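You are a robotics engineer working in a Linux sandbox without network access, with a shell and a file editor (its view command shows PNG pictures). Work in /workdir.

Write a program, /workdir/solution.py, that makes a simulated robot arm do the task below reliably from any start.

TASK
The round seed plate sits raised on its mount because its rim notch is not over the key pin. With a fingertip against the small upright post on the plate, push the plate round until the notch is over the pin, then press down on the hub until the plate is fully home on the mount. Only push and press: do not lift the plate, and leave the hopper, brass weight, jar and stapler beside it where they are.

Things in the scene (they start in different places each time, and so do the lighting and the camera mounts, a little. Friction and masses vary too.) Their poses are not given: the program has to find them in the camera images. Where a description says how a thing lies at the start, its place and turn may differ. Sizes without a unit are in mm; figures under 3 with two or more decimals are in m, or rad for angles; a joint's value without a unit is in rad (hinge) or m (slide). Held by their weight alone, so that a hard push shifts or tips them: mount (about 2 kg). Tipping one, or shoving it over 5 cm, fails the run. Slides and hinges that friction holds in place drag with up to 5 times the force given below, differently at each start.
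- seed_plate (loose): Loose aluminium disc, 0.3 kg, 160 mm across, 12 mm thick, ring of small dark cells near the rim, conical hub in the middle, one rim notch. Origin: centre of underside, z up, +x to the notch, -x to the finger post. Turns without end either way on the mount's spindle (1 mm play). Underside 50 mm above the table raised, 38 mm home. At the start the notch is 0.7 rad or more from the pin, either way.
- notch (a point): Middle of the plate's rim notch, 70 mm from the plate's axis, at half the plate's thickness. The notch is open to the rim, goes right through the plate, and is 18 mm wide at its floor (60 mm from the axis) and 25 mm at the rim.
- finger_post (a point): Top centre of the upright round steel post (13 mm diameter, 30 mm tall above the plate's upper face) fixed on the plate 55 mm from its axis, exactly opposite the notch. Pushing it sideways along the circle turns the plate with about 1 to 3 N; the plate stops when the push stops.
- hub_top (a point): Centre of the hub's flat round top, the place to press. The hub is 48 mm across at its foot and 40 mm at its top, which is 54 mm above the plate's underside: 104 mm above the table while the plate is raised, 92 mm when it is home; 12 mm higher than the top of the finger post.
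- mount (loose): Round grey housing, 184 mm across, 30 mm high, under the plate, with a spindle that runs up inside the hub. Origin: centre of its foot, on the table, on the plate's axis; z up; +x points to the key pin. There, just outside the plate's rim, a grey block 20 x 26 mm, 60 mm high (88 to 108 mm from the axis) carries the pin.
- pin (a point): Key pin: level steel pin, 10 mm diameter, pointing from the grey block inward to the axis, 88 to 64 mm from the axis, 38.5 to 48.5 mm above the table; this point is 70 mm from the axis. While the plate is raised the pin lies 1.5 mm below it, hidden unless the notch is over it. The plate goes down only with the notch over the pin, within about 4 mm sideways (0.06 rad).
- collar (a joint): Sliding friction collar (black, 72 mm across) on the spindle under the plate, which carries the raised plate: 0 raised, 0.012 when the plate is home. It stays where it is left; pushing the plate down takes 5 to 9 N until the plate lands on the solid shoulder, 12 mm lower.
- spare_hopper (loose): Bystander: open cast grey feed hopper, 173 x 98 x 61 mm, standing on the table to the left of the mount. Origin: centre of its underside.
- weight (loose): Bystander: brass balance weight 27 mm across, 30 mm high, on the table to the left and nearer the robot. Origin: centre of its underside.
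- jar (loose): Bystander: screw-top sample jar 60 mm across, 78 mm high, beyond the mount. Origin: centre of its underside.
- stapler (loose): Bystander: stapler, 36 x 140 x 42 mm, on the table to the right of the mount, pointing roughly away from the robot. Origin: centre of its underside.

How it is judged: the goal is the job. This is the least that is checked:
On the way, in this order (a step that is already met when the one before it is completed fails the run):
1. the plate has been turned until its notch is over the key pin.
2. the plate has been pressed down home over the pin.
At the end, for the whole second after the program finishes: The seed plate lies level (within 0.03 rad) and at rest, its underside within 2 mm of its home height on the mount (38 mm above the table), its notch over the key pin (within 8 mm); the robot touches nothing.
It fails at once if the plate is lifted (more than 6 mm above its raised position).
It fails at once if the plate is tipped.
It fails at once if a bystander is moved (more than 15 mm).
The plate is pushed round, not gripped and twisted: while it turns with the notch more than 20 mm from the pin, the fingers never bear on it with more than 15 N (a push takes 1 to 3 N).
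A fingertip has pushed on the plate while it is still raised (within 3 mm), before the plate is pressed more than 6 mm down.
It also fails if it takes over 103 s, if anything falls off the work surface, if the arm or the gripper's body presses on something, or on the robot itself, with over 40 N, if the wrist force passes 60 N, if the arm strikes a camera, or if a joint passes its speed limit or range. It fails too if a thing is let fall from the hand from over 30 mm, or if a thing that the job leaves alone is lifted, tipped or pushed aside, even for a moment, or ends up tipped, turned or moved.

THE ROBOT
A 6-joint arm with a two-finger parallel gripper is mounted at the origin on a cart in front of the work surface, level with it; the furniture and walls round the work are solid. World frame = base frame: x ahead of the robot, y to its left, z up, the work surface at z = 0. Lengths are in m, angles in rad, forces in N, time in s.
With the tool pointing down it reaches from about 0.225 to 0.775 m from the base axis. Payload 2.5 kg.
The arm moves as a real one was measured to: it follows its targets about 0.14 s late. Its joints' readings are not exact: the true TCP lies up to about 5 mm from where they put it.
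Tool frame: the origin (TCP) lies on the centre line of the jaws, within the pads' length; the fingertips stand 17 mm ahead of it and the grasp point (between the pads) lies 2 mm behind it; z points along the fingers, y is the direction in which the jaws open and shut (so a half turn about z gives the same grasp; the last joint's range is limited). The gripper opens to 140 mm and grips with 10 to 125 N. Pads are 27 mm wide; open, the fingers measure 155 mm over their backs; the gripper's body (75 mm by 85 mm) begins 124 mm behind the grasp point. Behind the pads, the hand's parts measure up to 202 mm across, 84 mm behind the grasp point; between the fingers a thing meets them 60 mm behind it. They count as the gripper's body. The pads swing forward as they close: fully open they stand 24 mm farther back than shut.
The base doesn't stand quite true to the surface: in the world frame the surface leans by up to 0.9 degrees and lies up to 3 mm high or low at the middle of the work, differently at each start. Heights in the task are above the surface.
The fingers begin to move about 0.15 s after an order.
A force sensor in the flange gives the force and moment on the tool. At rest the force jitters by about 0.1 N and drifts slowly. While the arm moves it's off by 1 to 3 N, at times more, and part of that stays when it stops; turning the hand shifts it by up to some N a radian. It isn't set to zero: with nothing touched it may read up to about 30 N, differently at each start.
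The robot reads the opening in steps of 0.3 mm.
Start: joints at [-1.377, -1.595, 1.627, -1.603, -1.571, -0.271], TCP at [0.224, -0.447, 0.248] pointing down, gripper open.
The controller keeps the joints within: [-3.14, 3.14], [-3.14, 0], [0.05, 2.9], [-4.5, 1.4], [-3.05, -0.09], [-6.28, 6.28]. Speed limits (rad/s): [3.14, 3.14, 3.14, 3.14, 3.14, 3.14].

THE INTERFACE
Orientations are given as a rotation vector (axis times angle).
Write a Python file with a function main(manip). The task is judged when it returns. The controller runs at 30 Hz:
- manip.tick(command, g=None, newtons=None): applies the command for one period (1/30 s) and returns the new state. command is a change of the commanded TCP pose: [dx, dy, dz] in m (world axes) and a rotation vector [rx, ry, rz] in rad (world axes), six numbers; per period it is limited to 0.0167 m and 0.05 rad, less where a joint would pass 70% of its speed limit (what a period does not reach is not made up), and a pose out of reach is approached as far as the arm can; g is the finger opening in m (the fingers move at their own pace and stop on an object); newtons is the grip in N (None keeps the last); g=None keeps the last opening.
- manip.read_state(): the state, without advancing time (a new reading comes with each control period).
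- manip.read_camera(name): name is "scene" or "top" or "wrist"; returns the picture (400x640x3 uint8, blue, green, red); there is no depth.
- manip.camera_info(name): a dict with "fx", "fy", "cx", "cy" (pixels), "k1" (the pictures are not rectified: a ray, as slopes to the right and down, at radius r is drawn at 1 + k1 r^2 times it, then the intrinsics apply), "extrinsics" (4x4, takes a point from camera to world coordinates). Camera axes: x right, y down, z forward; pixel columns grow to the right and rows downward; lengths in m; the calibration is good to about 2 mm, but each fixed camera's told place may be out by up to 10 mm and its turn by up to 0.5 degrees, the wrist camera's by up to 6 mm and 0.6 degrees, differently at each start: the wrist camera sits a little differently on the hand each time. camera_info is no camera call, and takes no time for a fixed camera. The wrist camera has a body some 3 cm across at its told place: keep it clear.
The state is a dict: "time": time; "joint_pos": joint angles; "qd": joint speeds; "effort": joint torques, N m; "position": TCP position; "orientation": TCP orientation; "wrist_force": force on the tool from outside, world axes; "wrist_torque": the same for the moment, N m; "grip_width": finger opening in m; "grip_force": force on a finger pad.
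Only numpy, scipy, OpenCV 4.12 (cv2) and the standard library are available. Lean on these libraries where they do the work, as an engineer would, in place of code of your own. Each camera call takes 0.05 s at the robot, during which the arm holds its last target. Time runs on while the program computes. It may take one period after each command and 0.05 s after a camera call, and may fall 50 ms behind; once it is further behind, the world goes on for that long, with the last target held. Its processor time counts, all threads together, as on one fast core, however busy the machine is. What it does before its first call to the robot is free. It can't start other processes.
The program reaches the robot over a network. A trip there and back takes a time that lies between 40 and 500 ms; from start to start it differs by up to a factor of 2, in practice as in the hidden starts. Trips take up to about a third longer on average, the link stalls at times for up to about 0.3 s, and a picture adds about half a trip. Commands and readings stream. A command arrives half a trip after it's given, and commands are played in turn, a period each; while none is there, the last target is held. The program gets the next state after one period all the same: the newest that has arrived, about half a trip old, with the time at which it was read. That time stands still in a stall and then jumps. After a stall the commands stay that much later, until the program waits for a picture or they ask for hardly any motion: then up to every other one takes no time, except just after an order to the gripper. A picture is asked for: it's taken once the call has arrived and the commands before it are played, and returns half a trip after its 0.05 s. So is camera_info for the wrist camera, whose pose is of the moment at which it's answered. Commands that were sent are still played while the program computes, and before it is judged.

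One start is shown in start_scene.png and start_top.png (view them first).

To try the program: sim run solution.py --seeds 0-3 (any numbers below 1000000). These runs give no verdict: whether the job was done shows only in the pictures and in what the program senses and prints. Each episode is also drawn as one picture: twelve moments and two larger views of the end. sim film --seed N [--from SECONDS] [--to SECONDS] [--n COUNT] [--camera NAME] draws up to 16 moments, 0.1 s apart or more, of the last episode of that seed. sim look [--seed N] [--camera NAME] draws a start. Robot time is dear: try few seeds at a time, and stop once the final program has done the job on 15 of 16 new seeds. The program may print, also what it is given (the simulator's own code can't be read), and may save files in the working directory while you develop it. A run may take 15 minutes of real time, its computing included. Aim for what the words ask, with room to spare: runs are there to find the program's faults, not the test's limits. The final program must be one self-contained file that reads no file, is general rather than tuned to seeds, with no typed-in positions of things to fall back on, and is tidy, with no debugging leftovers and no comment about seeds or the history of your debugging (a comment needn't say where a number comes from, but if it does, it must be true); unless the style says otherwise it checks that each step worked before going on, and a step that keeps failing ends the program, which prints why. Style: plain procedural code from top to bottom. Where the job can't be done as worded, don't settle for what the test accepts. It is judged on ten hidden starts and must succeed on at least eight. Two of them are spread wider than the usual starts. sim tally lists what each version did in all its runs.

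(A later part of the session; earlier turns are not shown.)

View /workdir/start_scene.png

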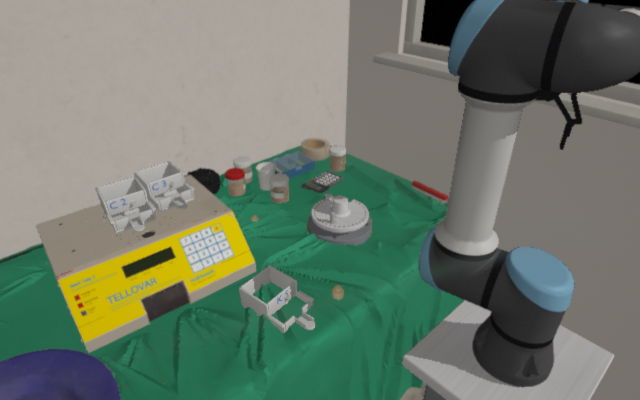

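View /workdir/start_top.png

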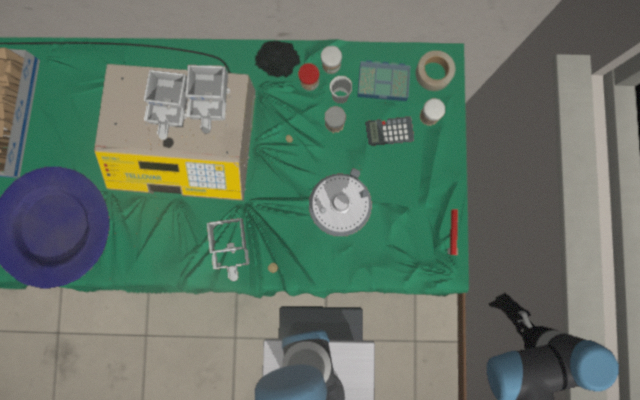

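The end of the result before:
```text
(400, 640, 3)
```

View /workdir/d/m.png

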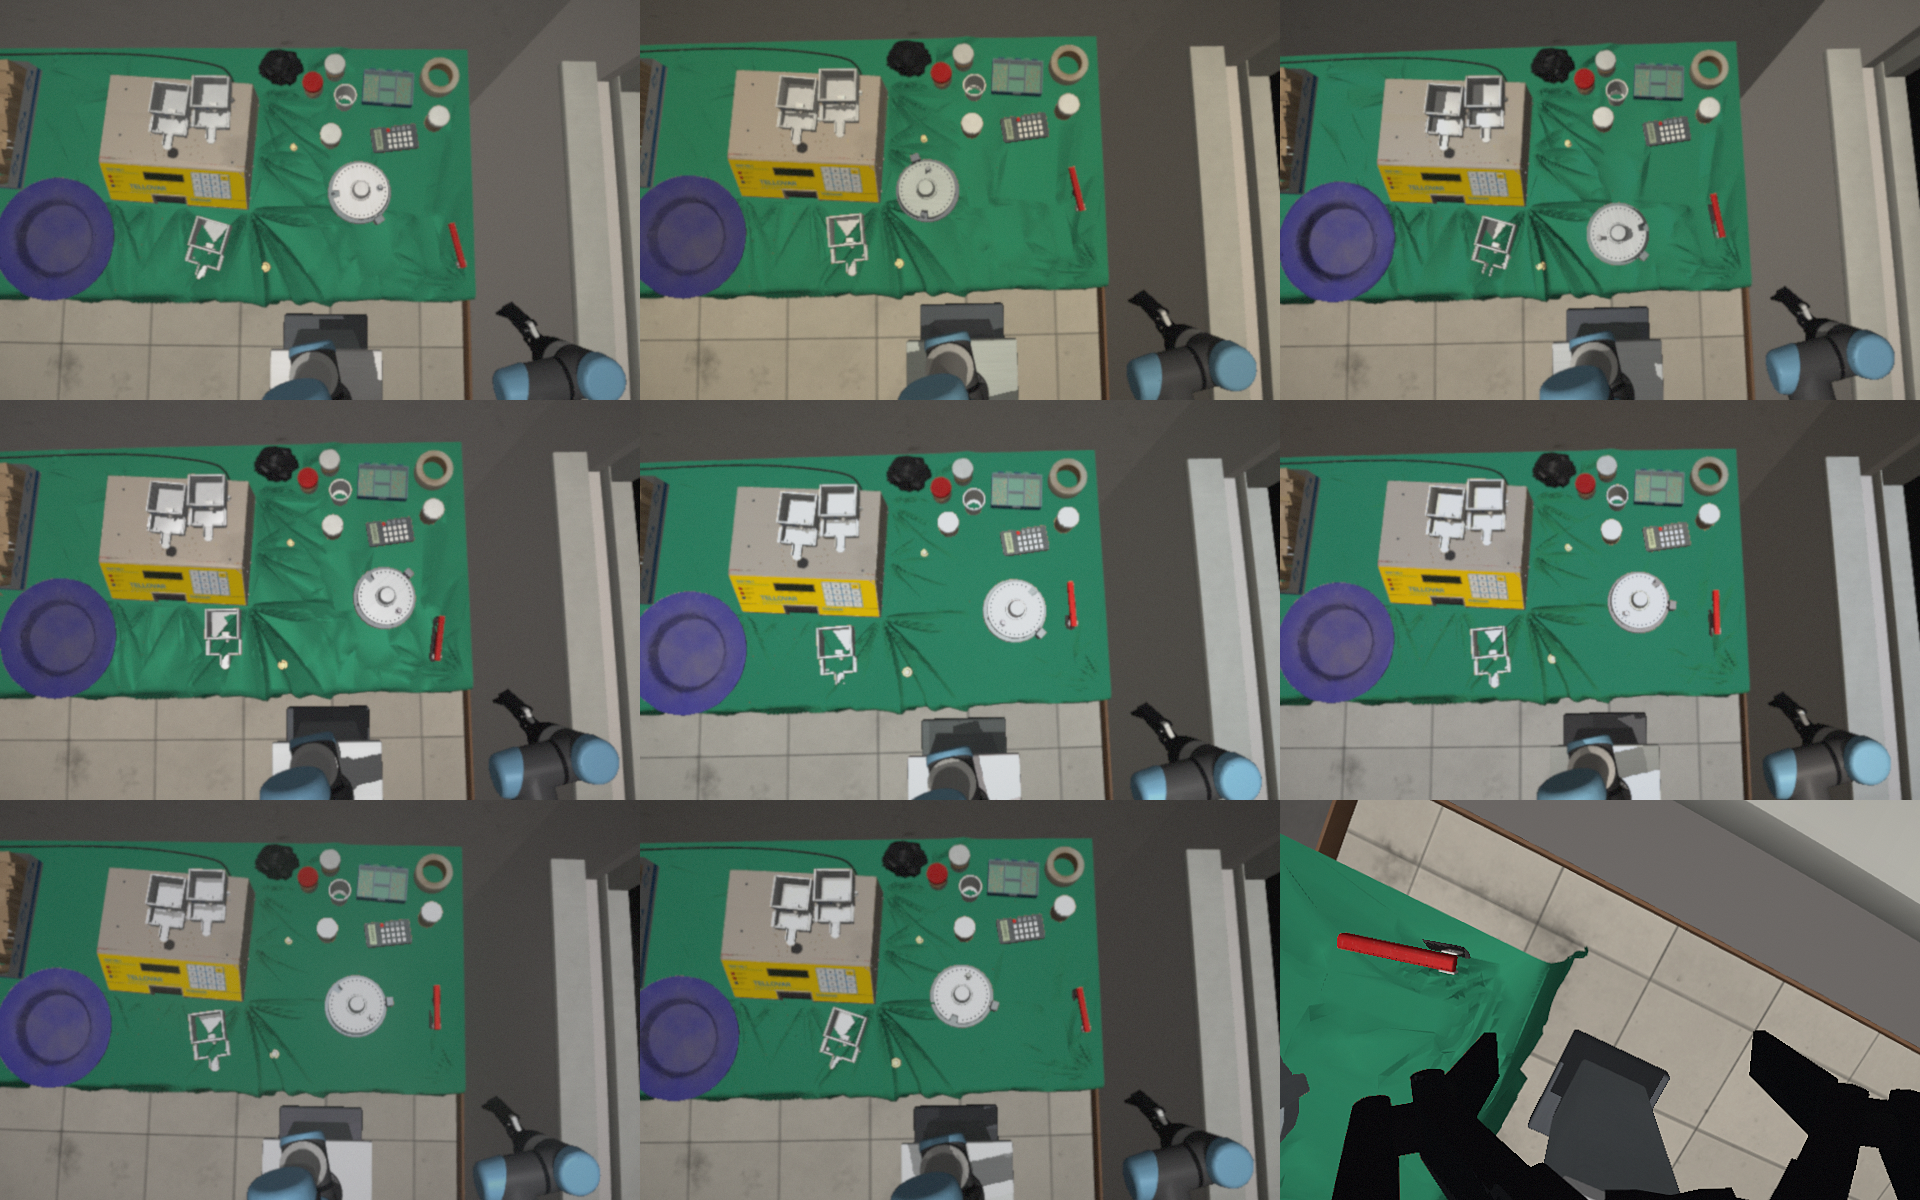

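```bash
cd /workdir; cat > p1.py <<'E'
import numpy as np, cv2, pickle, time
from scipy.spatial.transform import Rotation as Rot
def rays(info,px):
    K=np.array([[info['fx'],0,info['cx']],[0,info['fy'],info['cy']],[0,0,1]])
    n=cv2.undistortPoints(np.float64(px).reshape(-1,1,2),K,np.array([info['k1'],0,0,0])).reshape(-1,2)
    return np.c_[n,np.ones(len(n))]@info['extrinsics'][:3,:3].T
def down(yaw): return Rot.from_euler('z',yaw)*Rot.from_euler('x',np.pi)
def main(manip):
    np.set_printoptions(precision=4,suppress=True)
    im=manip.read_camera('top'); info=manip.camera_info('top')
    sc=manip.read_camera('scene'); si=manip.camera_info('scene')
    hsv=cv2.cvtColor(im,cv2.COLOR_BGR2HSV)
    m=((hsv[...,1]<70)&(hsv[...,2]>60)).astype(np.uint8)
    m=cv2.morphologyEx(m,cv2.MORPH_CLOSE,np.ones((3,3)))
    m[:140]=0;m[280:]=0;m[:,:255]=0;m[:,450:]=0
    dt=cv2.distanceTransform(m,cv2.DIST_L2,5); v,u=np.unravel_index(dt.argmax(),dt.shape)
    r=rays(info,[u,v])[0];o=info['extrinsics'][:3,3];c=o+r*(0.045-o[2])/r[2]
    print(c,dt.max())
    s=manip.read_state(); P=[s['position'].copy(),np.arctan2(*Rot.from_rotvec(s['orientation']).as_matrix()[1::-1,0])]
    def go(p,yaw,g=None):
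        d=np.array(p)-P[0];dy=yaw-P[1]
        n=int(max(np.linalg.norm(d)/0.25,abs(dy)/0.9,0.4)*30)+1
        w=np.diff(0.5-0.5*np.cos(np.linspace(0,np.pi,n+1)))
        for k in w: manip.tick(list(d*k)+[0,0,dy*k],g)
        P[0]=np.array(p);P[1]=yaw
        for k in range(12): manip.tick([0]*6)
    out=[]
    def shot():
        im=manip.read_camera('wrist');i=manip.camera_info('wrist');s=manip.read_state()
        out.append((im,i,s,P[0].copy(),P[1]));print(s['time'],s['position']-P[0],s['wrist_force'],s['joint_pos'],s['grip_width'])
    for yaw,z,off,g in [(0,0.2,0.04,0),(0,0.14,0.05,0),(-np.pi/2,0.14,0.05,0),(-np.pi,0.14,0.05,0),(-np.pi,0.14,0.0,0),(-np.pi,0.14,0.03,0.14)]:
        go([c[0]-off*np.cos(yaw),c[1]-off*np.sin(yaw),z],yaw,g);shot()
    name='d/a_%d_%d.pkl'%(c[0]*1000,c[1]*1000)
    pickle.dump((out,(im,info),(sc,si)),open(name,'wb'));print(name)
E
sim run p1.py --seeds 1-2; ls d
```

```text
seed 1: ran (14.08 s)
  peaks (forces smoothed over 0.04 s; joint_speed as a share of its limit): {'wrist_N': 1.38, 'joint_speed': 0.46}
  printed:
    [0.5746 0.1019 0.045 ] 31.187593
    3.8083 [-0. -0.  0.] [ 1.6965 -0.4404 -2.0011] [-0.0604 -1.4766  1.6283 -1.7225 -1.5708 -0.0604] 0.0
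    5.05 [-0. -0.  0.] [ 2.034  -0.3635 -1.3974] [-0.0615 -1.4676  1.7757 -1.8789 -1.5708 -0.0615] 0.0
    7.6333 [ 0. -0.  0.] [-1.3822 -5.1263 -1.8842] [ 0.0311 -1.3275  1.6083 -1.8515 -1.5708  1.6019] 0.0
    10.2167 [0. 0. 0.] [-5.7015 -1.5213 -1.996 ] [-0.0516 -1.2379  1.49   -1.8229 -1.5708  3.09  ] 0.0
    11.4667 [ 0. -0.  0.] [-4.7552 -1.7999 -2.1244] [-0.0561 -1.3525  1.6397 -1.858  -1.5708  3.0855] 0.0
    12.7167 [-0.  0.  0.] [-5.9261 -1.7639 -1.5334] [-0.0533 -1.2839  1.5517 -1.8387 -1.5708  3.0883] 0.140012
    d/a_574_101.pkl
seed 2: ran (13.6 s)
  peaks (forces smoothed over 0.04 s; joint_speed as a share of its limit): {'wrist_N': 1.39, 'joint_speed': 0.48}
  printed:
    [ 0.4699 -0.0372  0.045 ] 30.559694
    3.175 [ 0. -0.  0.] [-0.2791 -0.5221 -6.1394] [-0.4021 -1.7557  1.8936 -1.7087 -1.5708 -0.402 ] 0.0
    4.45 [0. 0. 0.] [ 0.0628 -0.3915 -5.7292] [-0.4118 -1.7489  2.045  -1.867  -1.5708 -0.4118] 0.0
    7.0583 [ 0.  0. -0.] [-0.7715 -2.3114 -6.3885] [-0.2618 -1.6237  1.9362 -1.8834 -1.5708  1.309 ] 0.0
    9.675 [-0. -0. -0.] [-2.9791 -1.6388 -6.3406] [-0.3314 -1.4989  1.8102 -1.882  -1.5708  2.8102] 0.0
    10.95 [ 0. -0. -0.] [-2.2132 -2.0181 -6.2886] [-0.3672 -1.6204  1.9332 -1.8836 -1.5708  2.7744] 0.0
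    12.225 [ 0.  0. -0.] [-2.3773 -2.0772 -6.2926] [-0.3448 -1.5469  1.8607 -1.8846 -1.5708  2.7967] 0.140012
    d/a_469_-37.pkl
seed 1 drawn, picture: /workdir/pics/film_3_1.png
seed 2 drawn, picture: /workdir/pics/film_3_2.png
2 run
a_469_-37.pkl
a_574_101.pkl
m.png
```

```bash
cd /workdir; python3 -c "
import cv2,numpy as np,pickle,glob
for k,f in enumerate(sorted(glob.glob('d/a_*.pkl'))):
    o,t,s=pickle.load(open(f,'rb'))
    im=[x[0] for x in o]
    cv2.imwrite(f'd/m{k}.png',np.vstack([np.hstack(im[i:i+3]) for i in (0,3)]))
"
```

View /workdir/d/m0.png

View /workdir/d/m1.png

View /workdir/pics/film_3_1.png

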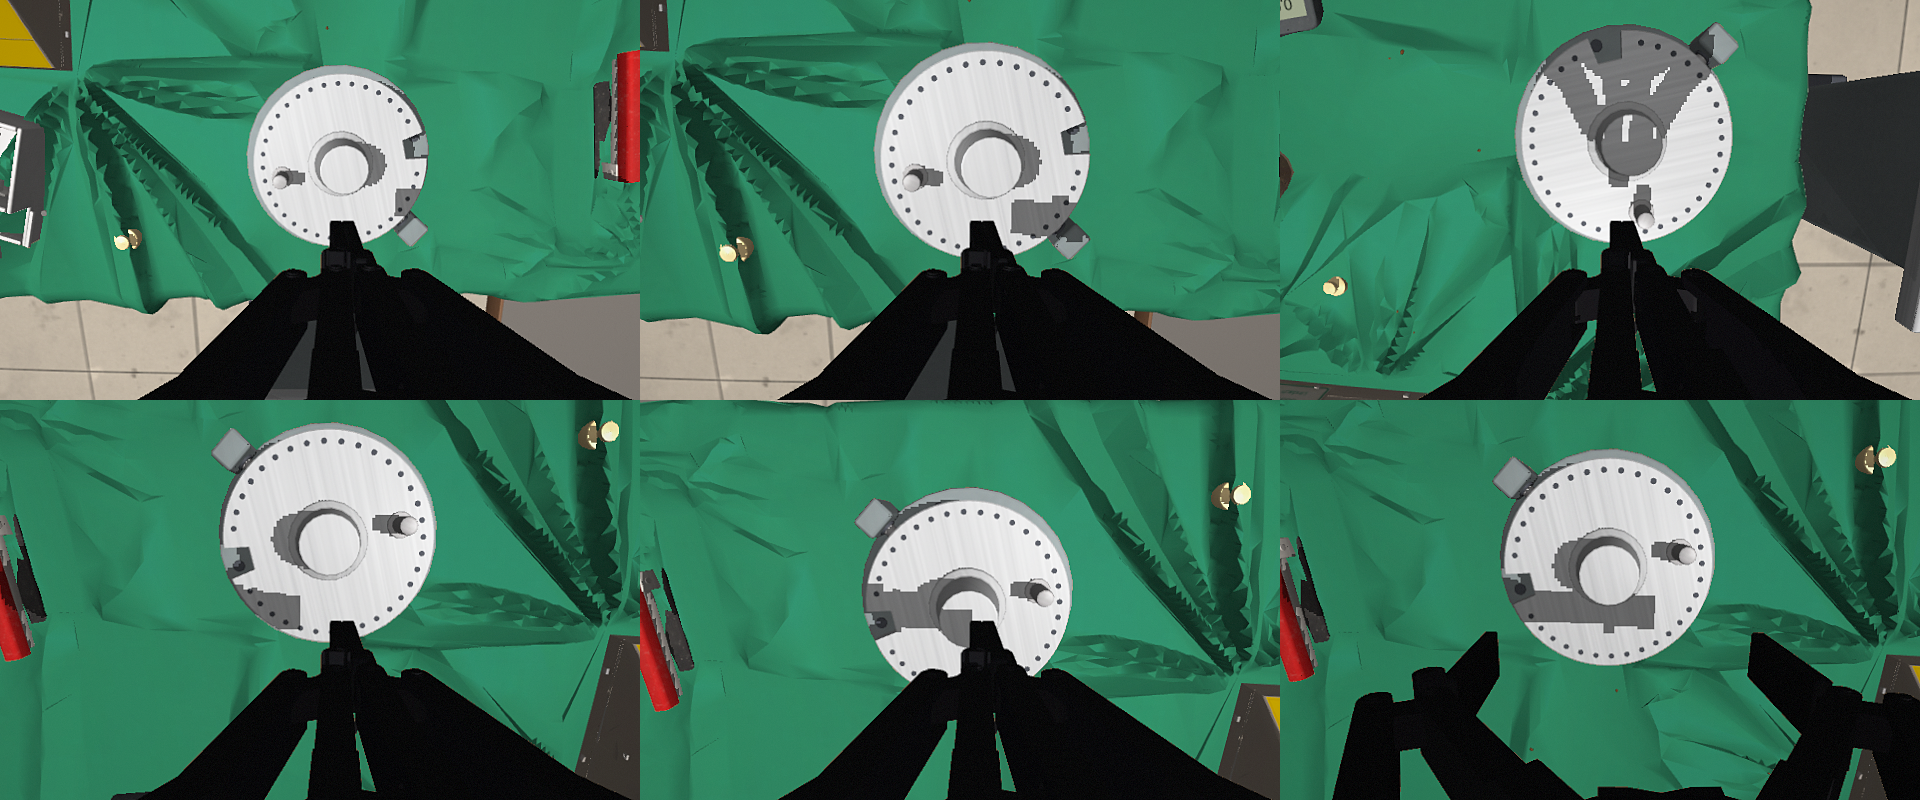

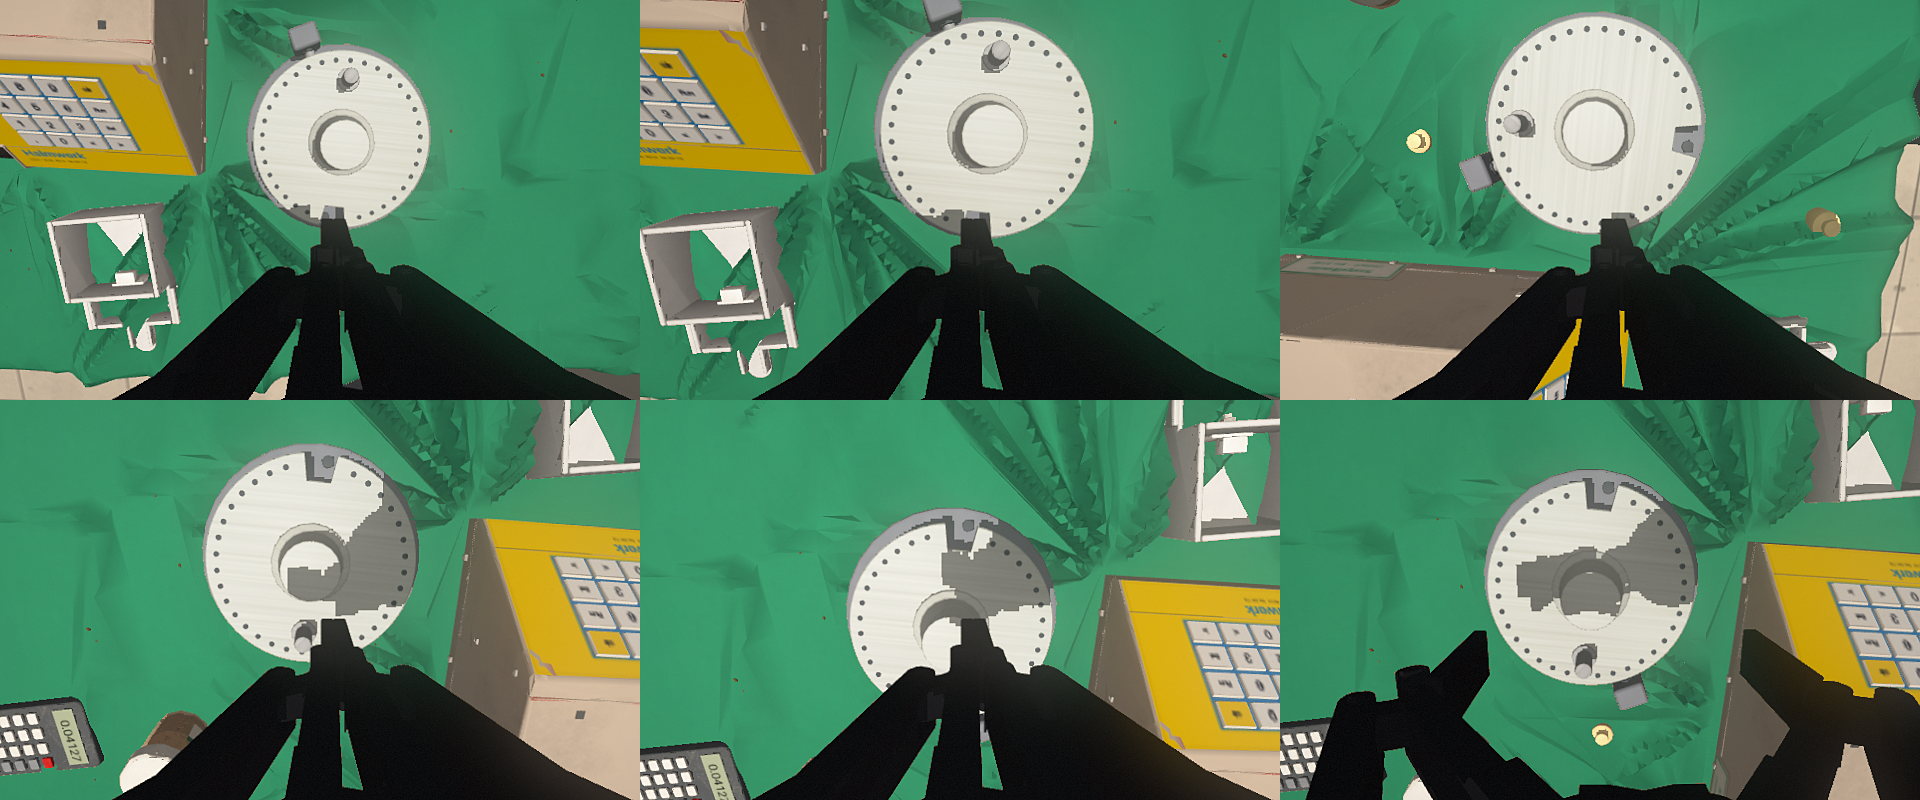

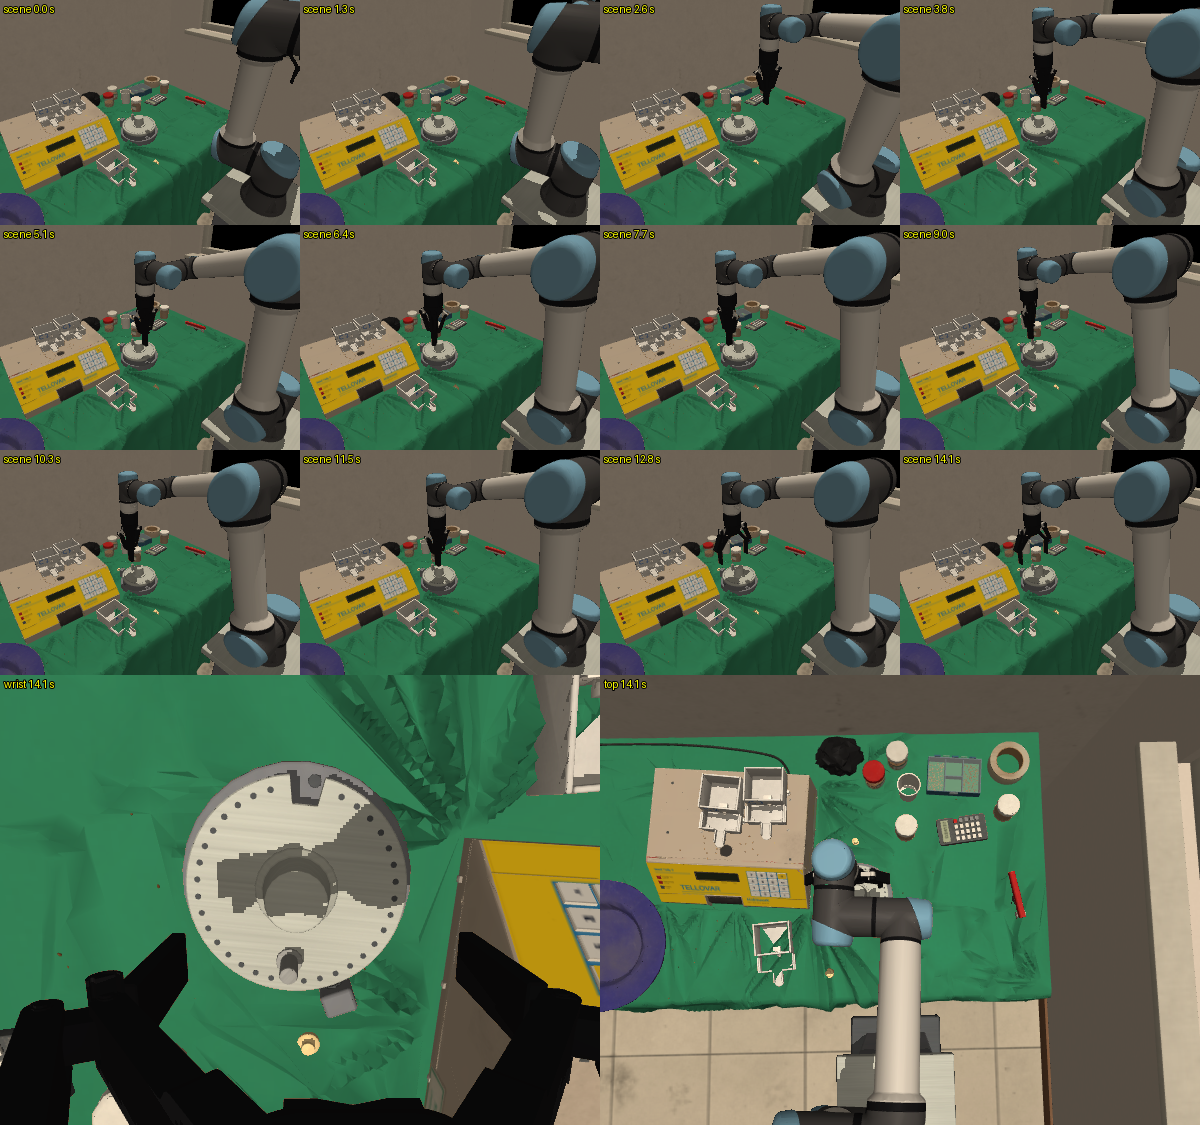

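```bash
cd /workdir; cat > t1.py <<'E'
import cv2,numpy as np,pickle,glob
from p1 import rays
np.set_printoptions(precision=4,suppress=True,linewidth=200)
tiles=[]
for f in sorted(glob.glob('d/a_*.pkl')):
    o,t,s=pickle.load(open(f,'rb'))
    for im,info,st,p,yaw in o:
        g=cv2.cvtColor(im,cv2.COLOR_BGR2GRAY).astype(np.float32)+5
        cl=cv2.morphologyEx(g,cv2.MORPH_CLOSE,cv2.getStructuringElement(cv2.MORPH_ELLIPSE,(9,9)))
        m=((g/cl<0.72)).astype(np.uint8)
        n,lab,stt,cen=cv2.connectedComponentsWithStats(m)
        ok=(stt[:,4]>=8)&(stt[:,4]<50)&(stt[:,2]<9)&(stt[:,3]<9)&(stt[:,4]>0.55*stt[:,2]*stt[:,3])
        px=cen[ok]; r=rays(info,px);O=info['extrinsics'][:3,3];P=(O+r*((0.062-O[2])/r[:,2:]))[:,:2]
        best=None;rng=np.random.default_rng(0)
        for _ in range(500):
            q=P[rng.choice(len(P),3,replace=False)]
            x=np.linalg.lstsq(np.c_[2*q,np.ones(3)],(q**2).sum(1),rcond=None)[0];R=np.sqrt(x[2]+x[:2]@x[:2])
            inl=abs(np.linalg.norm(P-x[:2],axis=1)-R)<0.0012
            if .06<R<.08 and(best is None or inl.sum()>best.sum()):best=inl
        q=P[best];x=np.linalg.lstsq(np.c_[2*q,np.ones(len(q))],(q**2).sum(1),rcond=None)[0];R=np.sqrt(x[2]+x[:2]@x[:2])
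        a=np.sort(np.degrees(np.arctan2(*(q-x[:2]).T[::-1])))
        print(len(P),len(q),x[:2],R,O[2],np.round(np.diff(np.r_[a,a[0]+360]),1))
        u,v=np.meshgrid(np.arange(-240,240),np.arange(-240,240))
        W=np.stack([x[0]-v*.0005,x[1]-u*.0005,0.062+0*u],-1).reshape(-1,3)
        C=(W-O)@info['extrinsics'][:3,:3];nn=C[:,:2]/C[:,2:];nn*=1+info['k1']*(nn**2).sum(1,keepdims=True)
        mp=(nn*info['fx']+[info['cx'],info['cy']]).reshape(480,480,2).astype(np.float32)
        tiles.append(cv2.remap(im,mp,None,cv2.INTER_CUBIC))
cv2.imwrite('d/m.png',np.vstack([np.hstack(tiles[i:i+4]) for i in (0,4,8)]))
E
python3 t1.py
```

View /workdir/d/m.png

```text
51 31 [ 0.4585 -0.0461] 0.07059282561859796 0.4061646126391051 [10.  10.   5.2  4.9 10.  10.   9.9 40.1  9.8 10.  10.1  9.9 10.  10.1  9.8 10.  10.1 10.  10.  10.1 10.  10.  10.  10.   9.9 10.   9.9 10.  10.1  9.9 40.1]
54 30 [ 0.4584 -0.0457] 0.07039530932985426 0.3461654790473082 [10.1  9.8 10.1 10.   9.9 10.1 39.8 10.  10.  10.   9.9 10.1 10.   9.9  9.9 10.2  9.9 10.  10.  10.1 10.  10.1 10.  10.  10.   9.9 10.  10.2  9.9 40. ]
48 31 [ 0.4607 -0.0394] 0.07039971951608978 0.3461644252770494 [10.2  9.9 10.2  9.9 10.  10.  10.  10.  39.8 10.  10.   9.9 10.  10.  10.   9.9 10.2 10.  10.  10.1  9.8 10.1 30.1  9.9  9.9 10.1 10.  10.  10.1 10.  10. ]
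44 31 [ 0.4668 -0.0417] 0.07034130471406955 0.34616417624676465 [ 9.9 10.   9.9 10.  10.  10.   9.9 10.  39.9  9.7 10.1  9.9  9.8 10.1 30.2  9.9 10.  10.1 10.  10.  10.   9.9 10.1  9.9 10.1 10.1  9.9 10.2  9.9 10.1 10. ]
38 25 [ 0.4659 -0.0418] 0.07033285934407718 0.34616488313746496 [10.   9.9  9.9  9.9 10.   9.9  9.9  9.9 39.9 10.1  9.8 90.  10.1  9.9 10.1 10.  10.  10.1 10.  10.1 10.2 10.  10.  10.  10.1]
45 33 [ 0.4664 -0.0417] 0.0703384192901027 0.3461639056872577 [ 9.9 10.  10.  10.   9.9 10.   9.9  9.9 39.8 10.   9.9 10.2  9.9  9.9 10.1  9.9 10.  10.1  9.9 10.1 10.   9.8 10.2 10.  10.  10.2 10.  10.  10.  10.  10.1 10.1 10. ]
51 33 [0.5822 0.0927] 0.07100484895048957 0.4061767678895026 [10.1 10.2  9.9 10.1 10.1 10.  10.  10.  10.1 10.  10.  10.  10.1 10.   9.8 10.  10.2  9.9  9.9  9.9 10.1  9.9 10.  10.1 10.  10.  10.  10.  10.1 10.   9.8 10.3 39.9]
47 33 [0.5822 0.0926] 0.07090422922964884 0.3461778751178667 [ 9.9 10.2 10.  10.1  9.9 10.1  9.9 10.  10.  10.1  9.9 10.  10.  10.   9.9 10.  10.   9.8  9.9 10.  10.   9.9 10.  10.  10.  10.  10.   9.9 10.1 10.1 10.1 10.  40.1]
40 31 [0.5892 0.0913] 0.07086289960687177 0.3461767684707239 [10.  10.1 10.  10.  10.1  9.9  9.9 10.2  9.9 10.  10.   9.9 10.   9.9  9.9 10.  10.   9.9  9.9 10.  10.1  9.9  9.9 10.  10.  29.6 10.3 10.1 10.  10.1 40.1]
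48 29 [0.5878 0.0842] 0.07080324123648155 0.34617664602648407 [10.  10.1 10.  10.2  9.9 10.  10.1 10.1 10.  10.  10.   9.8 10.1 10.  10.  49.8 10.1 10.   9.9 10.  10.1  9.8 10.1  9.9 10.  10.3  9.8 10.  40.2]
32 23 [0.5874 0.0846] 0.07082967603746518 0.34617752434825433 [ 10.1  10.1  10.   10.1   9.8  10.   10.   10.    9.9  10.1   9.9   9.5 110.5   9.9  10.   10.   10.2   9.8  10.   10.   10.1   9.9  40.2]
47 32 [0.5876 0.0845] 0.07077471983120344 0.3461762483550942 [10.1 10.   9.9 10.1 10.1  9.9 10.  10.1  9.8  9.9 10.1  9.8 10.1  9.8 10.2 19.7 10.2  9.8 10.1  9.9 10.1  9.9 10.   9.9 10.  10.  10.   9.8 10.1 10.  10.1 40.3]
```

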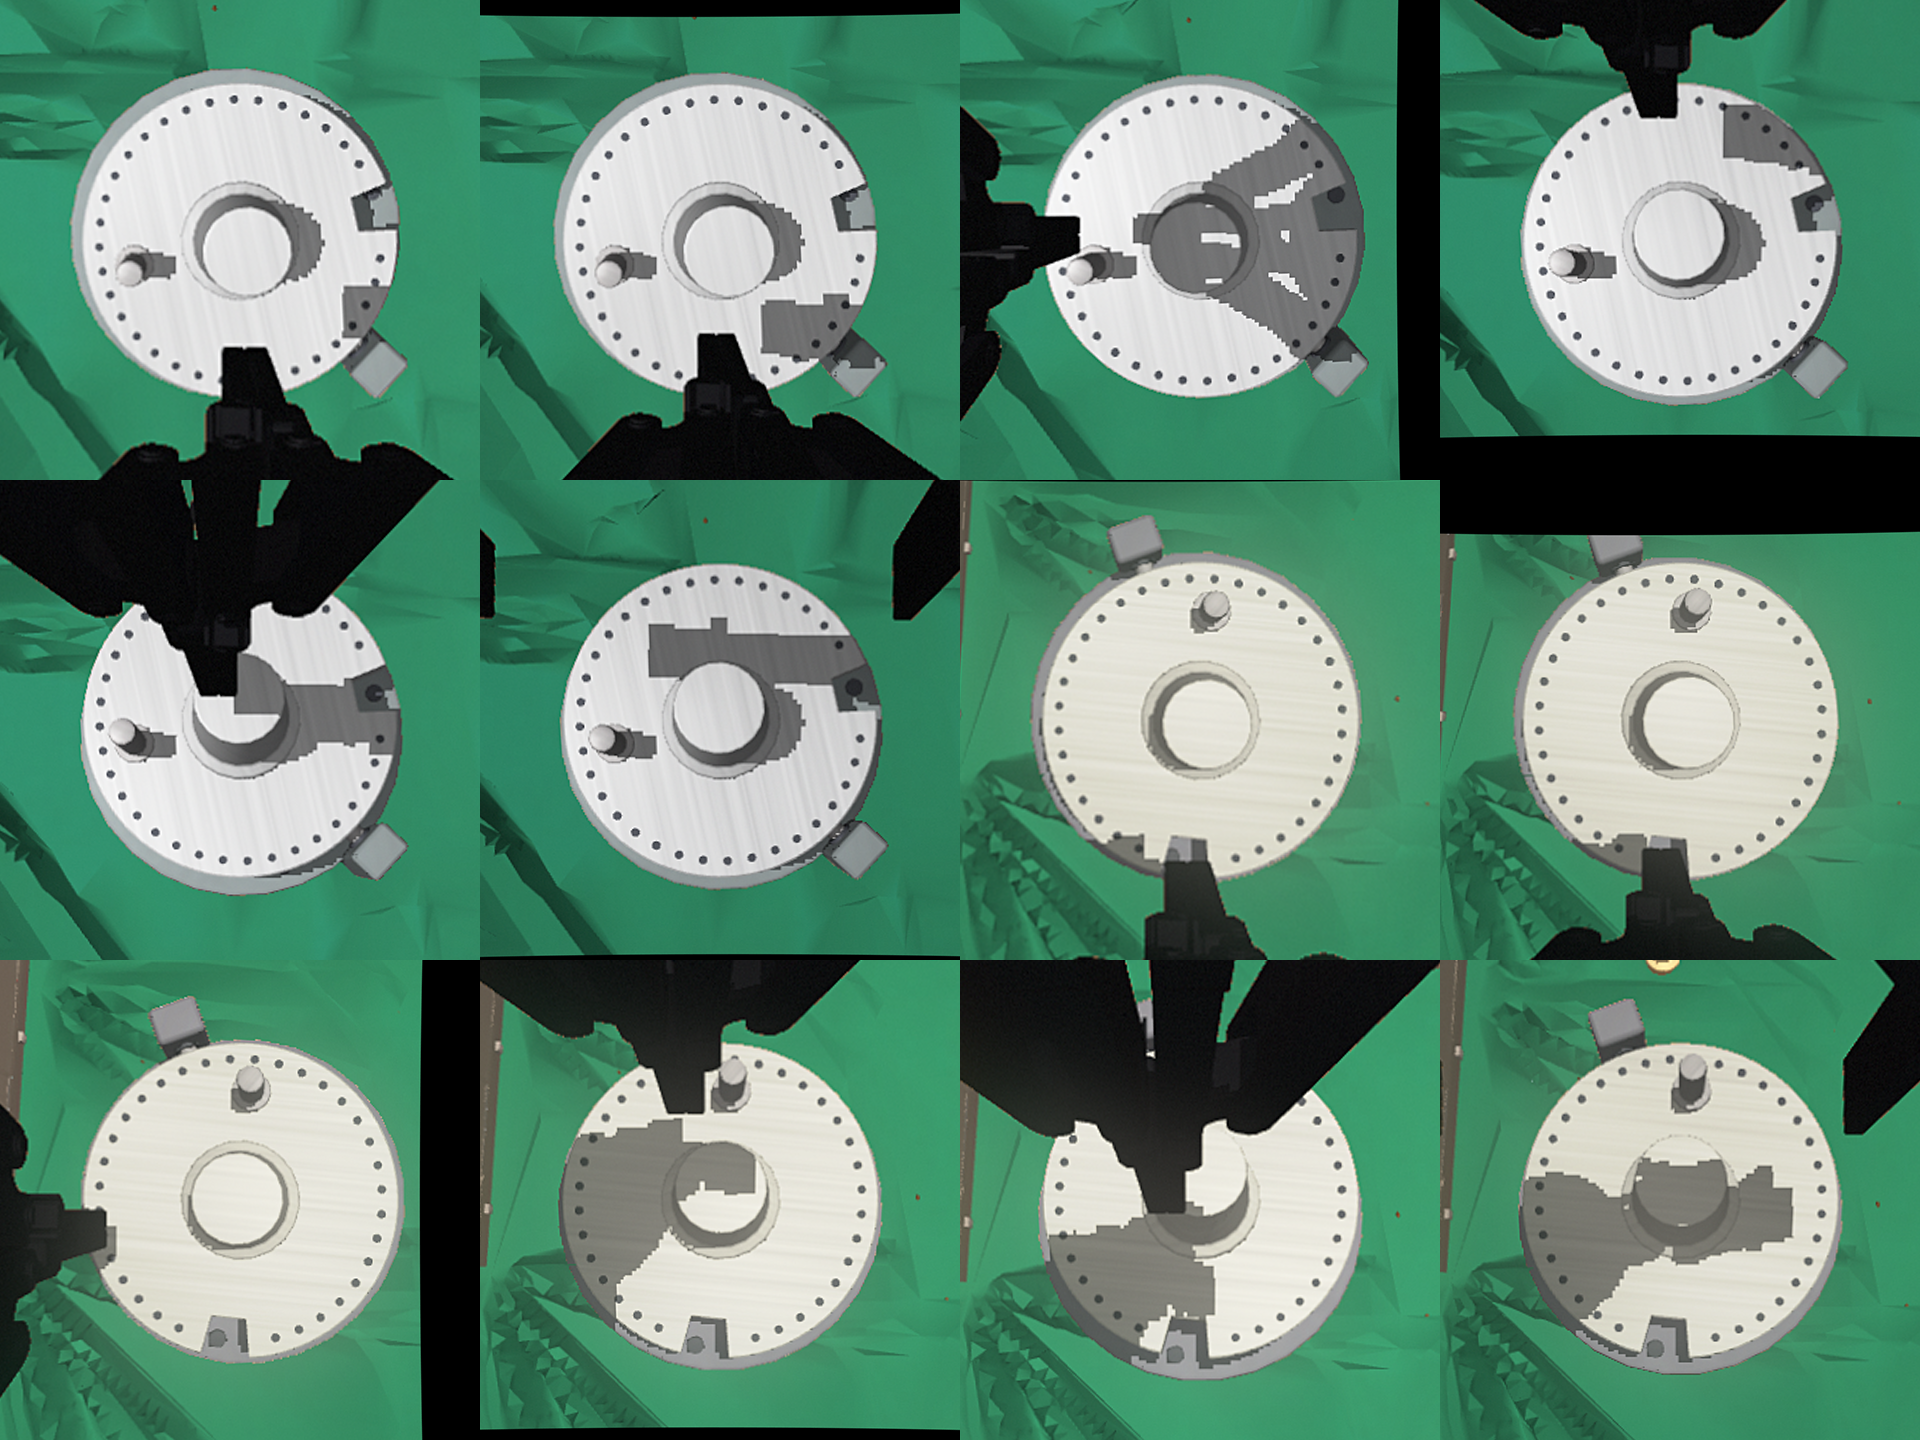

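```bash
cd /workdir; cat > solution.py <<'E'
"""Push the seed plate round until its notch is over the key pin, then press it home.

The top camera finds the mount roughly. The wrist camera measures the plate from its ring of
cells (which has a gap at the notch) and the pin from the grey block that carries it. The shut
fingers push the post along its circle, with a fresh look after each push, and then press the hub.
"""
import cv2
import numpy as np
from scipy.optimize import least_squares
from scipy.spatial.transform import Rotation

RATE = 30

# Plate and mount (m, rad).
FACE_HEIGHT = 0.062        # upper face of the raised plate above the table
HUB_ABOVE_FACE = 0.042
BLOCK_HEIGHT = 0.060
BLOCK_HALF_WIDTH = 0.013
POST_CIRCLE = 0.055
POST_RADIUS = 0.0065
TRAVEL = 0.012
CELL_CIRCLE = 0.0715
CELL_SLOTS = 36            # the three slots at the notch have no cell
CELL_PITCH = 2 * np.pi / CELL_SLOTS

# Hand.
TIP_AHEAD = 0.017          # fingertips beyond the TCP
TIP_HALF_THICKNESS = 0.008
OPEN = 0.14
GRIP_NEWTONS = 30
YAW_LIMIT = 4.6            # keeps the last joint well inside its range

# Looking, pushing and pressing.
LOOK_HEIGHT = 0.20
LOOK_SETBACK = 0.04        # the TCP stands this far short of the axis, so all the mount is in view
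PUSH_TIP_HEIGHT = 0.015    # fingertips above the plate's face, half way up the post
PUSH_GAP = 0.010           # between finger and post while the hand comes down
PUSH_RATE = 0.55           # rad/s at the fastest
PUSH_FORCE_LIMIT = 12.0
FIRST_PUSH_SHORT = 0.10
ALIGNED = 0.015
NEARLY_ALIGNED = 0.035
MAX_PUSHES = 5
PUSH_DEADLINE = 62.0       # no new push starts later than this, which leaves time to press


class StepFailed(Exception):
    """A step of the job did not work; the text says why."""


def wrap(angle):
    return (angle + np.pi) % (2 * np.pi) - np.pi


def heading(angle):
    return np.stack([np.cos(angle), np.sin(angle)], axis=-1)


# ---------------------------------------------------------------- vision

def lens(info):
    matrix = np.array([[info["fx"], 0, info["cx"]], [0, info["fy"], info["cy"]], [0, 0, 1.0]])
    return matrix, np.array([info["k1"], 0, 0, 0])


def pixels_to_plane(info, pixels, z):
    """World xy at which the pixels' rays meet the level plane at height z."""
    slopes = cv2.undistortPoints(np.float64(pixels).reshape(-1, 1, 2), *lens(info)).reshape(-1, 2)
    pose = np.asarray(info["extrinsics"])
    rays = np.c_[slopes, np.ones(len(slopes))] @ pose[:3, :3].T
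    return pose[:2, 3] + rays[:, :2] * (z - pose[2, 3]) / rays[:, 2:]


def sample_plane(image, info, xy, z):
    """The picture's colours at a 2-D grid of world points xy on the level plane at height z."""
    pose = np.asarray(info["extrinsics"])
    points = np.c_[xy.reshape(-1, 2), np.full(xy.size // 2, z)]
    local = (points - pose[:3, 3]) @ pose[:3, :3]
    slopes = local[:, :2] / local[:, 2:]
    slopes *= 1 + info["k1"] * (slopes ** 2).sum(axis=1, keepdims=True)
    pixels = slopes * [info["fx"], info["fy"]] + [info["cx"], info["cy"]]
    return cv2.remap(image, np.float32(pixels).reshape(xy.shape), None, cv2.INTER_LINEAR)


def greyness(image):
    """1 on bare metal and grey paint, 0 on the coloured cloth and on black."""
    hsv = cv2.cvtColor(image, cv2.COLOR_BGR2HSV).astype(np.float32)
    return np.clip((0.5 - hsv[..., 1] / 255) / 0.3, 0, 1) * (hsv[..., 2] > 25)


def find_mount(image, info):
    """Rough xy of the mount: the grey disc of its size, with cloth round it, within reach."""
    step = 0.004
    grid = np.stack(np.meshgrid(np.arange(0.1, 0.95, step), np.arange(-0.65, 0.65, step)), axis=-1)
    grey = greyness(sample_plane(image, info, grid, 0.045))
    offsets = np.arange(-32, 33) * step
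    radius = np.hypot(*np.meshgrid(offsets, offsets))
    disc, surround = radius < 0.085, (radius > 0.100) & (radius < 0.125)
    score = cv2.filter2D(grey, -1, np.float32(disc / disc.sum() - surround / surround.sum()))
    reach = np.linalg.norm(grid, axis=-1)
    score[(reach < 0.28) | (reach > 0.78)] = -1
    best = np.unravel_index(score.argmax(), score.shape)
    return grid[best] if score[best] > 0.55 else None


def find_dark_spots(image):
    """Pixel centres of small round spots darker than their surroundings, in light or shade."""
    grey = cv2.cvtColor(image, cv2.COLOR_BGR2GRAY).astype(np.float32) + 5
    ground = cv2.morphologyEx(grey, cv2.MORPH_CLOSE, cv2.getStructuringElement(cv2.MORPH_ELLIPSE, (9, 9)))
    _, _, stats, centres = cv2.connectedComponentsWithStats(np.uint8(grey < 0.72 * ground))
    width, height, area = stats[:, 2:].T
    return centres[(area >= 7) & (width <= 8) & (height <= 8) & (area > 0.55 * width * height)]


def find_plate(image, info, near):
    """The plate's centre (xy), the height of its face and the notch's bearing, or None."""
    pixels = find_dark_spots(image)
    if len(pixels) < 24:
        return None
    spots = pixels_to_plane(info, pixels, FACE_HEIGHT)

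    # The centre from which most spots lie equally far, at about the ring's radius.
    offsets = np.arange(-0.04, 0.04, 0.0015)
    centres = near + np.stack(np.meshgrid(offsets, offsets), axis=-1).reshape(-1, 2)
    distances = np.linalg.norm(spots - centres[:, None], axis=-1)
    radii = CELL_CIRCLE * np.linspace(0.93, 1.05, 9)
    votes = np.array([np.clip(1 - abs(distances - r) / 0.003, 0, 1).sum(axis=1) for r in radii])
    which_radius, which_centre = np.unravel_index(votes.argmax(), votes.shape)
    on_ring = abs(distances[which_centre] - radii[which_radius]) < 0.0025
    if on_ring.sum() < 24:
        return None
    pixels, spots = pixels[on_ring], spots[on_ring] - centres[which_centre]

    # Number the cells and fit centre, height and turn to them.
    bearings = np.arctan2(spots[:, 1], spots[:, 0])
    phase = np.angle(np.exp(1j * CELL_SLOTS * bearings).sum()) / CELL_SLOTS
    slots = np.round((bearings - phase) / CELL_PITCH).astype(int) % CELL_SLOTS

    def misfit(p):
        return (pixels_to_plane(info, pixels, p[2]) - p[:2] - CELL_CIRCLE * heading(p[3] + slots * CELL_PITCH)).ravel()

    fit = least_squares(misfit, [*centres[which_centre], FACE_HEIGHT, phase], loss="soft_l1", f_scale=0.0003)
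    seen = np.zeros(CELL_SLOTS, bool)
    seen[slots[np.linalg.norm(fit.fun.reshape(-1, 2), axis=1) < 0.001]] = True

    # The notch is the middle of the only run of three empty slots.
    gaps = np.flatnonzero(~(np.roll(seen, 1) | seen | np.roll(seen, -1)))
    if seen.sum() < 24 or len(gaps) != 1:
        return None
    return fit.x[:2], fit.x[2], wrap(fit.x[3] + gaps[0] * CELL_PITCH)


def find_pin(image, info, centre, z):
    """Bearing of the grey block (its top at height z) that juts out beyond the housing, or None."""
    count = 1440
    step = 2 * np.pi / count
    radii = np.linspace(0.098, 0.104, 7)
    ring = centre + radii[:, None, None] * heading(np.arange(count) * step)
    profile = greyness(sample_plane(image, info, ring, z)).mean(axis=0)
    half = int(BLOCK_HALF_WIDTH / radii.mean() / step)
    window = np.arange(-half - 20, half + 21)
    inside, flanks = abs(window) < half - 3, abs(window) > half + 5
    strips = profile[(np.arange(count)[:, None] + window) % count]
    score = strips[:, inside].mean(axis=1) - strips[:, flanks].mean(axis=1)
    best = score.argmax()
    if score[best] < 0.7:
        return None
    return wrap((best + np.average(window, weights=strips[best])) * step)


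# ---------------------------------------------------------------- motion
# A pose is [x, y, z, yaw] with the tool pointing down. The dict `arm` holds the robot,
# the commanded pose and the newest state.

def read_pose(state):
    axes = Rotation.from_rotvec(state["orientation"]).as_matrix()
    return np.r_[state["position"], np.arctan2(axes[1, 0], axes[0, 0])]


def command(arm, pose, opening=None):
    """Command a pose for one period."""
    change = pose - arm["pose"]
    newtons = None if opening is None else GRIP_NEWTONS
    arm["state"] = arm["manip"].tick([*change[:3], 0.0, 0.0, change[3]], opening, newtons)
    arm["pose"] = np.array(pose)


def hold(arm, seconds):
    for _ in range(round(seconds * RATE)):
        command(arm, arm["pose"])


def ease(seconds):
    """Shares of a smooth move done after each period; the top speed is pi/2 times the mean."""
    return 0.5 - 0.5 * np.cos(np.linspace(0, np.pi, int(max(seconds, 0.3) * RATE) + 2)[1:])


def move(arm, pose, speed=0.35):
    """Go straight to a pose, without waiting for the arm to catch up."""
    start = arm["pose"]
    change = np.asarray(pose) - start
    for share in ease(np.pi / 2 * max(np.linalg.norm(change[:3]) / speed, abs(change[3]) / 1.4)):
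        command(arm, start + share * change)


def settle(arm):
    """Wait until the arm stands still at the commanded pose."""
    for _ in range(3 * RATE):
        hold(arm, 1 / RATE)
        error = arm["pose"] - read_pose(arm["state"])
        if np.linalg.norm(error[:3]) < 0.0005 and abs(wrap(error[3])) < 0.005 and abs(arm["state"]["qd"]).max() < 0.015:
            return
    raise StepFailed(f"the arm did not reach {np.round(arm['pose'], 3)}")


def set_fingers(arm, opening):
    command(arm, arm["pose"], opening)


def await_fingers(arm, opening):
    for _ in range(4 * RATE):
        if abs(arm["state"]["grip_width"] - opening) < 0.002:
            return
        hold(arm, 1 / RATE)
    raise StepFailed(f"the fingers did not reach an opening of {opening} m")


def rise(arm):
    move(arm, [*arm["pose"][:2], LOOK_HEIGHT, arm["pose"][3]])


def resting_force(arm):
    """Mean force reading over a short rest."""
    readings = []
    for _ in range(6):
        hold(arm, 1 / RATE)
        readings.append(arm["state"]["wrist_force"])
    return np.mean(readings, axis=0)


# ---------------------------------------------------------------- steps

def look(arm, near, yaw):
    """Measure plate and pin from above. If that fails, shift the hand and its shadow and retry."""
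    set_fingers(arm, OPEN)
    for turn, lift in ((0, 0), (0.4, 0.015), (-0.4, -0.015), (0.9, 0)):
        view_yaw = yaw + turn * (-1 if yaw > 0 else 1)
        move(arm, [*(near - LOOK_SETBACK * heading(view_yaw)), LOOK_HEIGHT + lift, view_yaw])
        settle(arm)
        await_fingers(arm, OPEN)
        image = arm["manip"].read_camera("wrist")
        info = arm["manip"].camera_info("wrist")
        plate = find_plate(image, info, near)
        if plate is None:
            continue
        centre, face, notch = plate
        block_top = arm.get("face", face) - FACE_HEIGHT + BLOCK_HEIGHT
        pin = find_pin(image, info, centre, block_top)
        if pin is not None:
            return {"centre": centre, "face": face, "notch": notch, "error": wrap(pin - notch), "yaw": view_yaw}
    raise StepFailed("the wrist camera could not make out the plate and the pin's block")


def survey(arm):
    """Find the plate's axis and height. Two views half a turn apart cancel the camera's offset."""
    for _ in range(3):
        near = find_mount(arm["manip"].read_camera("top"), arm["manip"].camera_info("top"))
        if near is not None:
            break
    else:
        raise StepFailed("the top camera shows no mount")
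    first = look(arm, near, -np.pi / 2)
    second = look(arm, first["centre"], first["yaw"] + np.pi)
    if abs(wrap(first["error"] - second["error"])) > 0.06:
        raise StepFailed("two views disagree on where notch and pin are")
    # Each view gives axis + offset, with the offset (a complex number) turning with the hand.
    turns = [[1, np.exp(1j * view["yaw"])] for view in (first, second)]
    axis, _ = np.linalg.solve(turns, [complex(*view["centre"]) for view in (first, second)])
    return np.array([axis.real, axis.imag]), (first["face"] + second["face"]) / 2, second


def push(arm, axis, face, post, end, sense):
    """Come down behind the post (at bearing `post`) and sweep the finger round to bearing `end`."""
    start = post - sense * np.arcsin((TIP_HALF_THICKNESS + POST_RADIUS + PUSH_GAP) / POST_CIRCLE)
    height = face + PUSH_TIP_HEIGHT + TIP_AHEAD
    # The finger's flat back stays radial; half a turn of the hand does as well.
    shifts = [s for s in np.pi * np.arange(-4, 5) if max(abs(start + s), abs(end + s)) < YAW_LIMIT]
    shift = min(shifts, key=lambda s: abs(start + s - arm["pose"][3]))

    def pose_at(bearing, z=height):
        return np.r_[axis + POST_CIRCLE * heading(bearing), z, bearing + shift]

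    set_fingers(arm, 0.0)
    move(arm, pose_at(start, LOOK_HEIGHT))
    await_fingers(arm, 0.0)
    move(arm, pose_at(start, face + HUB_ABOVE_FACE + TIP_AHEAD))
    move(arm, pose_at(start), speed=0.05)
    settle(arm)

    baseline = resting_force(arm)
    for share in ease(np.pi / 2 * abs(end - start) / PUSH_RATE):
        bearing = start + share * (end - start)
        command(arm, pose_at(bearing))
    hold(arm, 0.2)
    for share in ease(0.4):
        command(arm, pose_at(bearing - sense * 0.12 * share))
    rise(arm)


def align(arm, axis, face, view):
    """Push and look until the notch is over the pin."""
    # The angle by which the finger trails the post is refined after each push.
    trail = np.arcsin((TIP_HALF_THICKNESS + POST_RADIUS) / POST_CIRCLE)
    trails = {1: trail, -1: trail}
    for attempt in range(MAX_PUSHES):
        if abs(view["error"]) < ALIGNED or arm["state"]["time"] > PUSH_DEADLINE:
            break
        sense = 1 if view["error"] > 0 else -1
        post = wrap(view["notch"] + np.pi)
        short = FIRST_PUSH_SHORT if abs(view["error"]) > 3 * FIRST_PUSH_SHORT else 0.0
        end = post + view["error"] - sense * (trails[sense] + short)
        push(arm, axis, face, post, end, sense)
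        view = look(arm, axis, arm["pose"][3])
        measured = sense * wrap(view["notch"] + np.pi - end)
        if abs(measured - trail) < 0.15:
            trails[sense] = measured
        print(f"push {attempt + 1}: notch {view['error']:+.3f} rad from the pin", measured, view, arm["state"]["time"])
    if abs(view["error"]) > NEARLY_ALIGNED:
        raise StepFailed(f"the notch is still {view['error']:+.3f} rad from the pin")


def press(arm, axis, face):
    touch = face + HUB_ABOVE_FACE + TIP_AHEAD
    yaw = arm["pose"][3]
    set_fingers(arm, 0.0)
    move(arm, [*axis, LOOK_HEIGHT, yaw])
    await_fingers(arm, 0.0)
    move(arm, [*axis, touch + 0.010, yaw])
    settle(arm)
    baseline = resting_force(arm)
    print("touch", touch, arm["state"]["time"])
    while arm["state"]["wrist_force"][2] - baseline[2] < 25 and arm["pose"][2] > touch - 0.025:
        command(arm, arm["pose"] - [0, 0, 0.0015 / RATE, 0])
    hold(arm, 1.0)
    rise(arm)


def main(manip):
    state = manip.read_state()
    arm = {"manip": manip, "state": state, "pose": read_pose(state)}
    try:
        axis, face, view = survey(arm)
        print(axis, face, view, arm["state"]["time"])
        arm["face"] = face
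        align(arm, axis, face, view)
        press(arm, axis, face)
        print(look(arm, axis, arm["pose"][3]))
    except StepFailed as reason:
        print(f"Stopped: {reason}")
E
cat > t2.py <<'E'
import cv2,numpy as np,pickle,glob,time
from solution import *
np.set_printoptions(precision=4,suppress=True,linewidth=200)
for f in sorted(glob.glob('d/a_*.pkl')):
    o,t,s=pickle.load(open(f,'rb'))
    for im,info,st,p,yaw in o:
        near=p[:2]+0.04*heading(yaw)
        t0=time.time();r=find_plate(im,info,near)
        print(r, r and find_pin(im,info,r[0],r[1]-.002),time.time()-t0)
info=dict(fx=472.26,fy=472.26,cx=325.5,cy=193.7,k1=-.035,extrinsics=np.array([[-0.0002,-0.9919,0.1269,0.428],[-1.,0.001,0.0066,-0.0051],[-0.0067,-0.1269,-0.9919,1.3967],[0,0,0,1]]))
for i in range(1,9): print(find_mount(cv2.imread(f'pics/look_{i}.png'),info))
E
python3 t2.py
cat > dev.py <<'E'
import sys,pickle,os,glob,numpy as np
sys.path.insert(0,'/workdir')
import solution
class W:
    def __init__(s,m): s.m=m;s.log=[];s.im=[];s.info=[];s.c=np.zeros(6)
    def tick(s,c,g=None,n=None):
        st=s.m.tick(c,g,n);s.c=s.c+c;s.log.append((s.c,st));return st
    def read_state(s): return s.m.read_state()
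    def read_camera(s,n): i=s.m.read_camera(n);s.im.append((n,i));return i
    def camera_info(s,n): i=s.m.camera_info(n);s.info.append(i);return i
def main(manip):
    np.set_printoptions(precision=4,suppress=True,linewidth=200)
    w=W(manip);s0=manip.read_state()
    try: solution.main(w)
    finally:
        name='d/r_%05d.pkl'%(abs(w.info[0]['fx'])*100)
        pickle.dump((s0,w.log,w.im,w.info),open(name,'wb'));print(name)
E
```

```text
None None 0.09399223327636719
None None 0.05385923385620117
(array([ 0.4603, -0.0392]), np.float64(0.05756845123794525), np.float64(-1.3496718210117464)) -2.3132600358400417 0.06403207778930664
(array([ 0.4671, -0.0417]), np.float64(0.05739299913213917), np.float64(-1.3503290672983113)) -2.320845457761229 0.05276989936828613
None None 0.05725359916687012
(array([ 0.4671, -0.0417]), np.float64(0.05738150373183954), np.float64(-1.3508468458221685)) -2.324922305091925 0.062220096588134766
(array([0.5822, 0.0925]), np.float64(0.05951424562336443), np.float64(3.0427799021373794)) 0.34835103010479074 0.06502699851989746
(array([0.5823, 0.0924]), np.float64(0.05954088197603654), np.float64(3.0423806098978066)) None 0.06573271751403809
(array([0.5893, 0.0914]), np.float64(0.05935229121992529), np.float64(3.04094413127651)) 0.343593462873204 0.05133509635925293
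None None 0.02763080596923828
None None 0.01748037338256836
(array([0.5883, 0.0844]), np.float64(0.05905591093380038), np.float64(3.041777857013429)) 0.3477530227686252 0.03220486640930176
[ 0.6   -0.094]
[0.616 0.118]
[ 0.484 -0.034]
[ 0.596 -0.166]
[ 0.552 -0.142]
[ 0.576 -0.094]
[ 0.568 -0.086]
[0.596 0.01 ]
```

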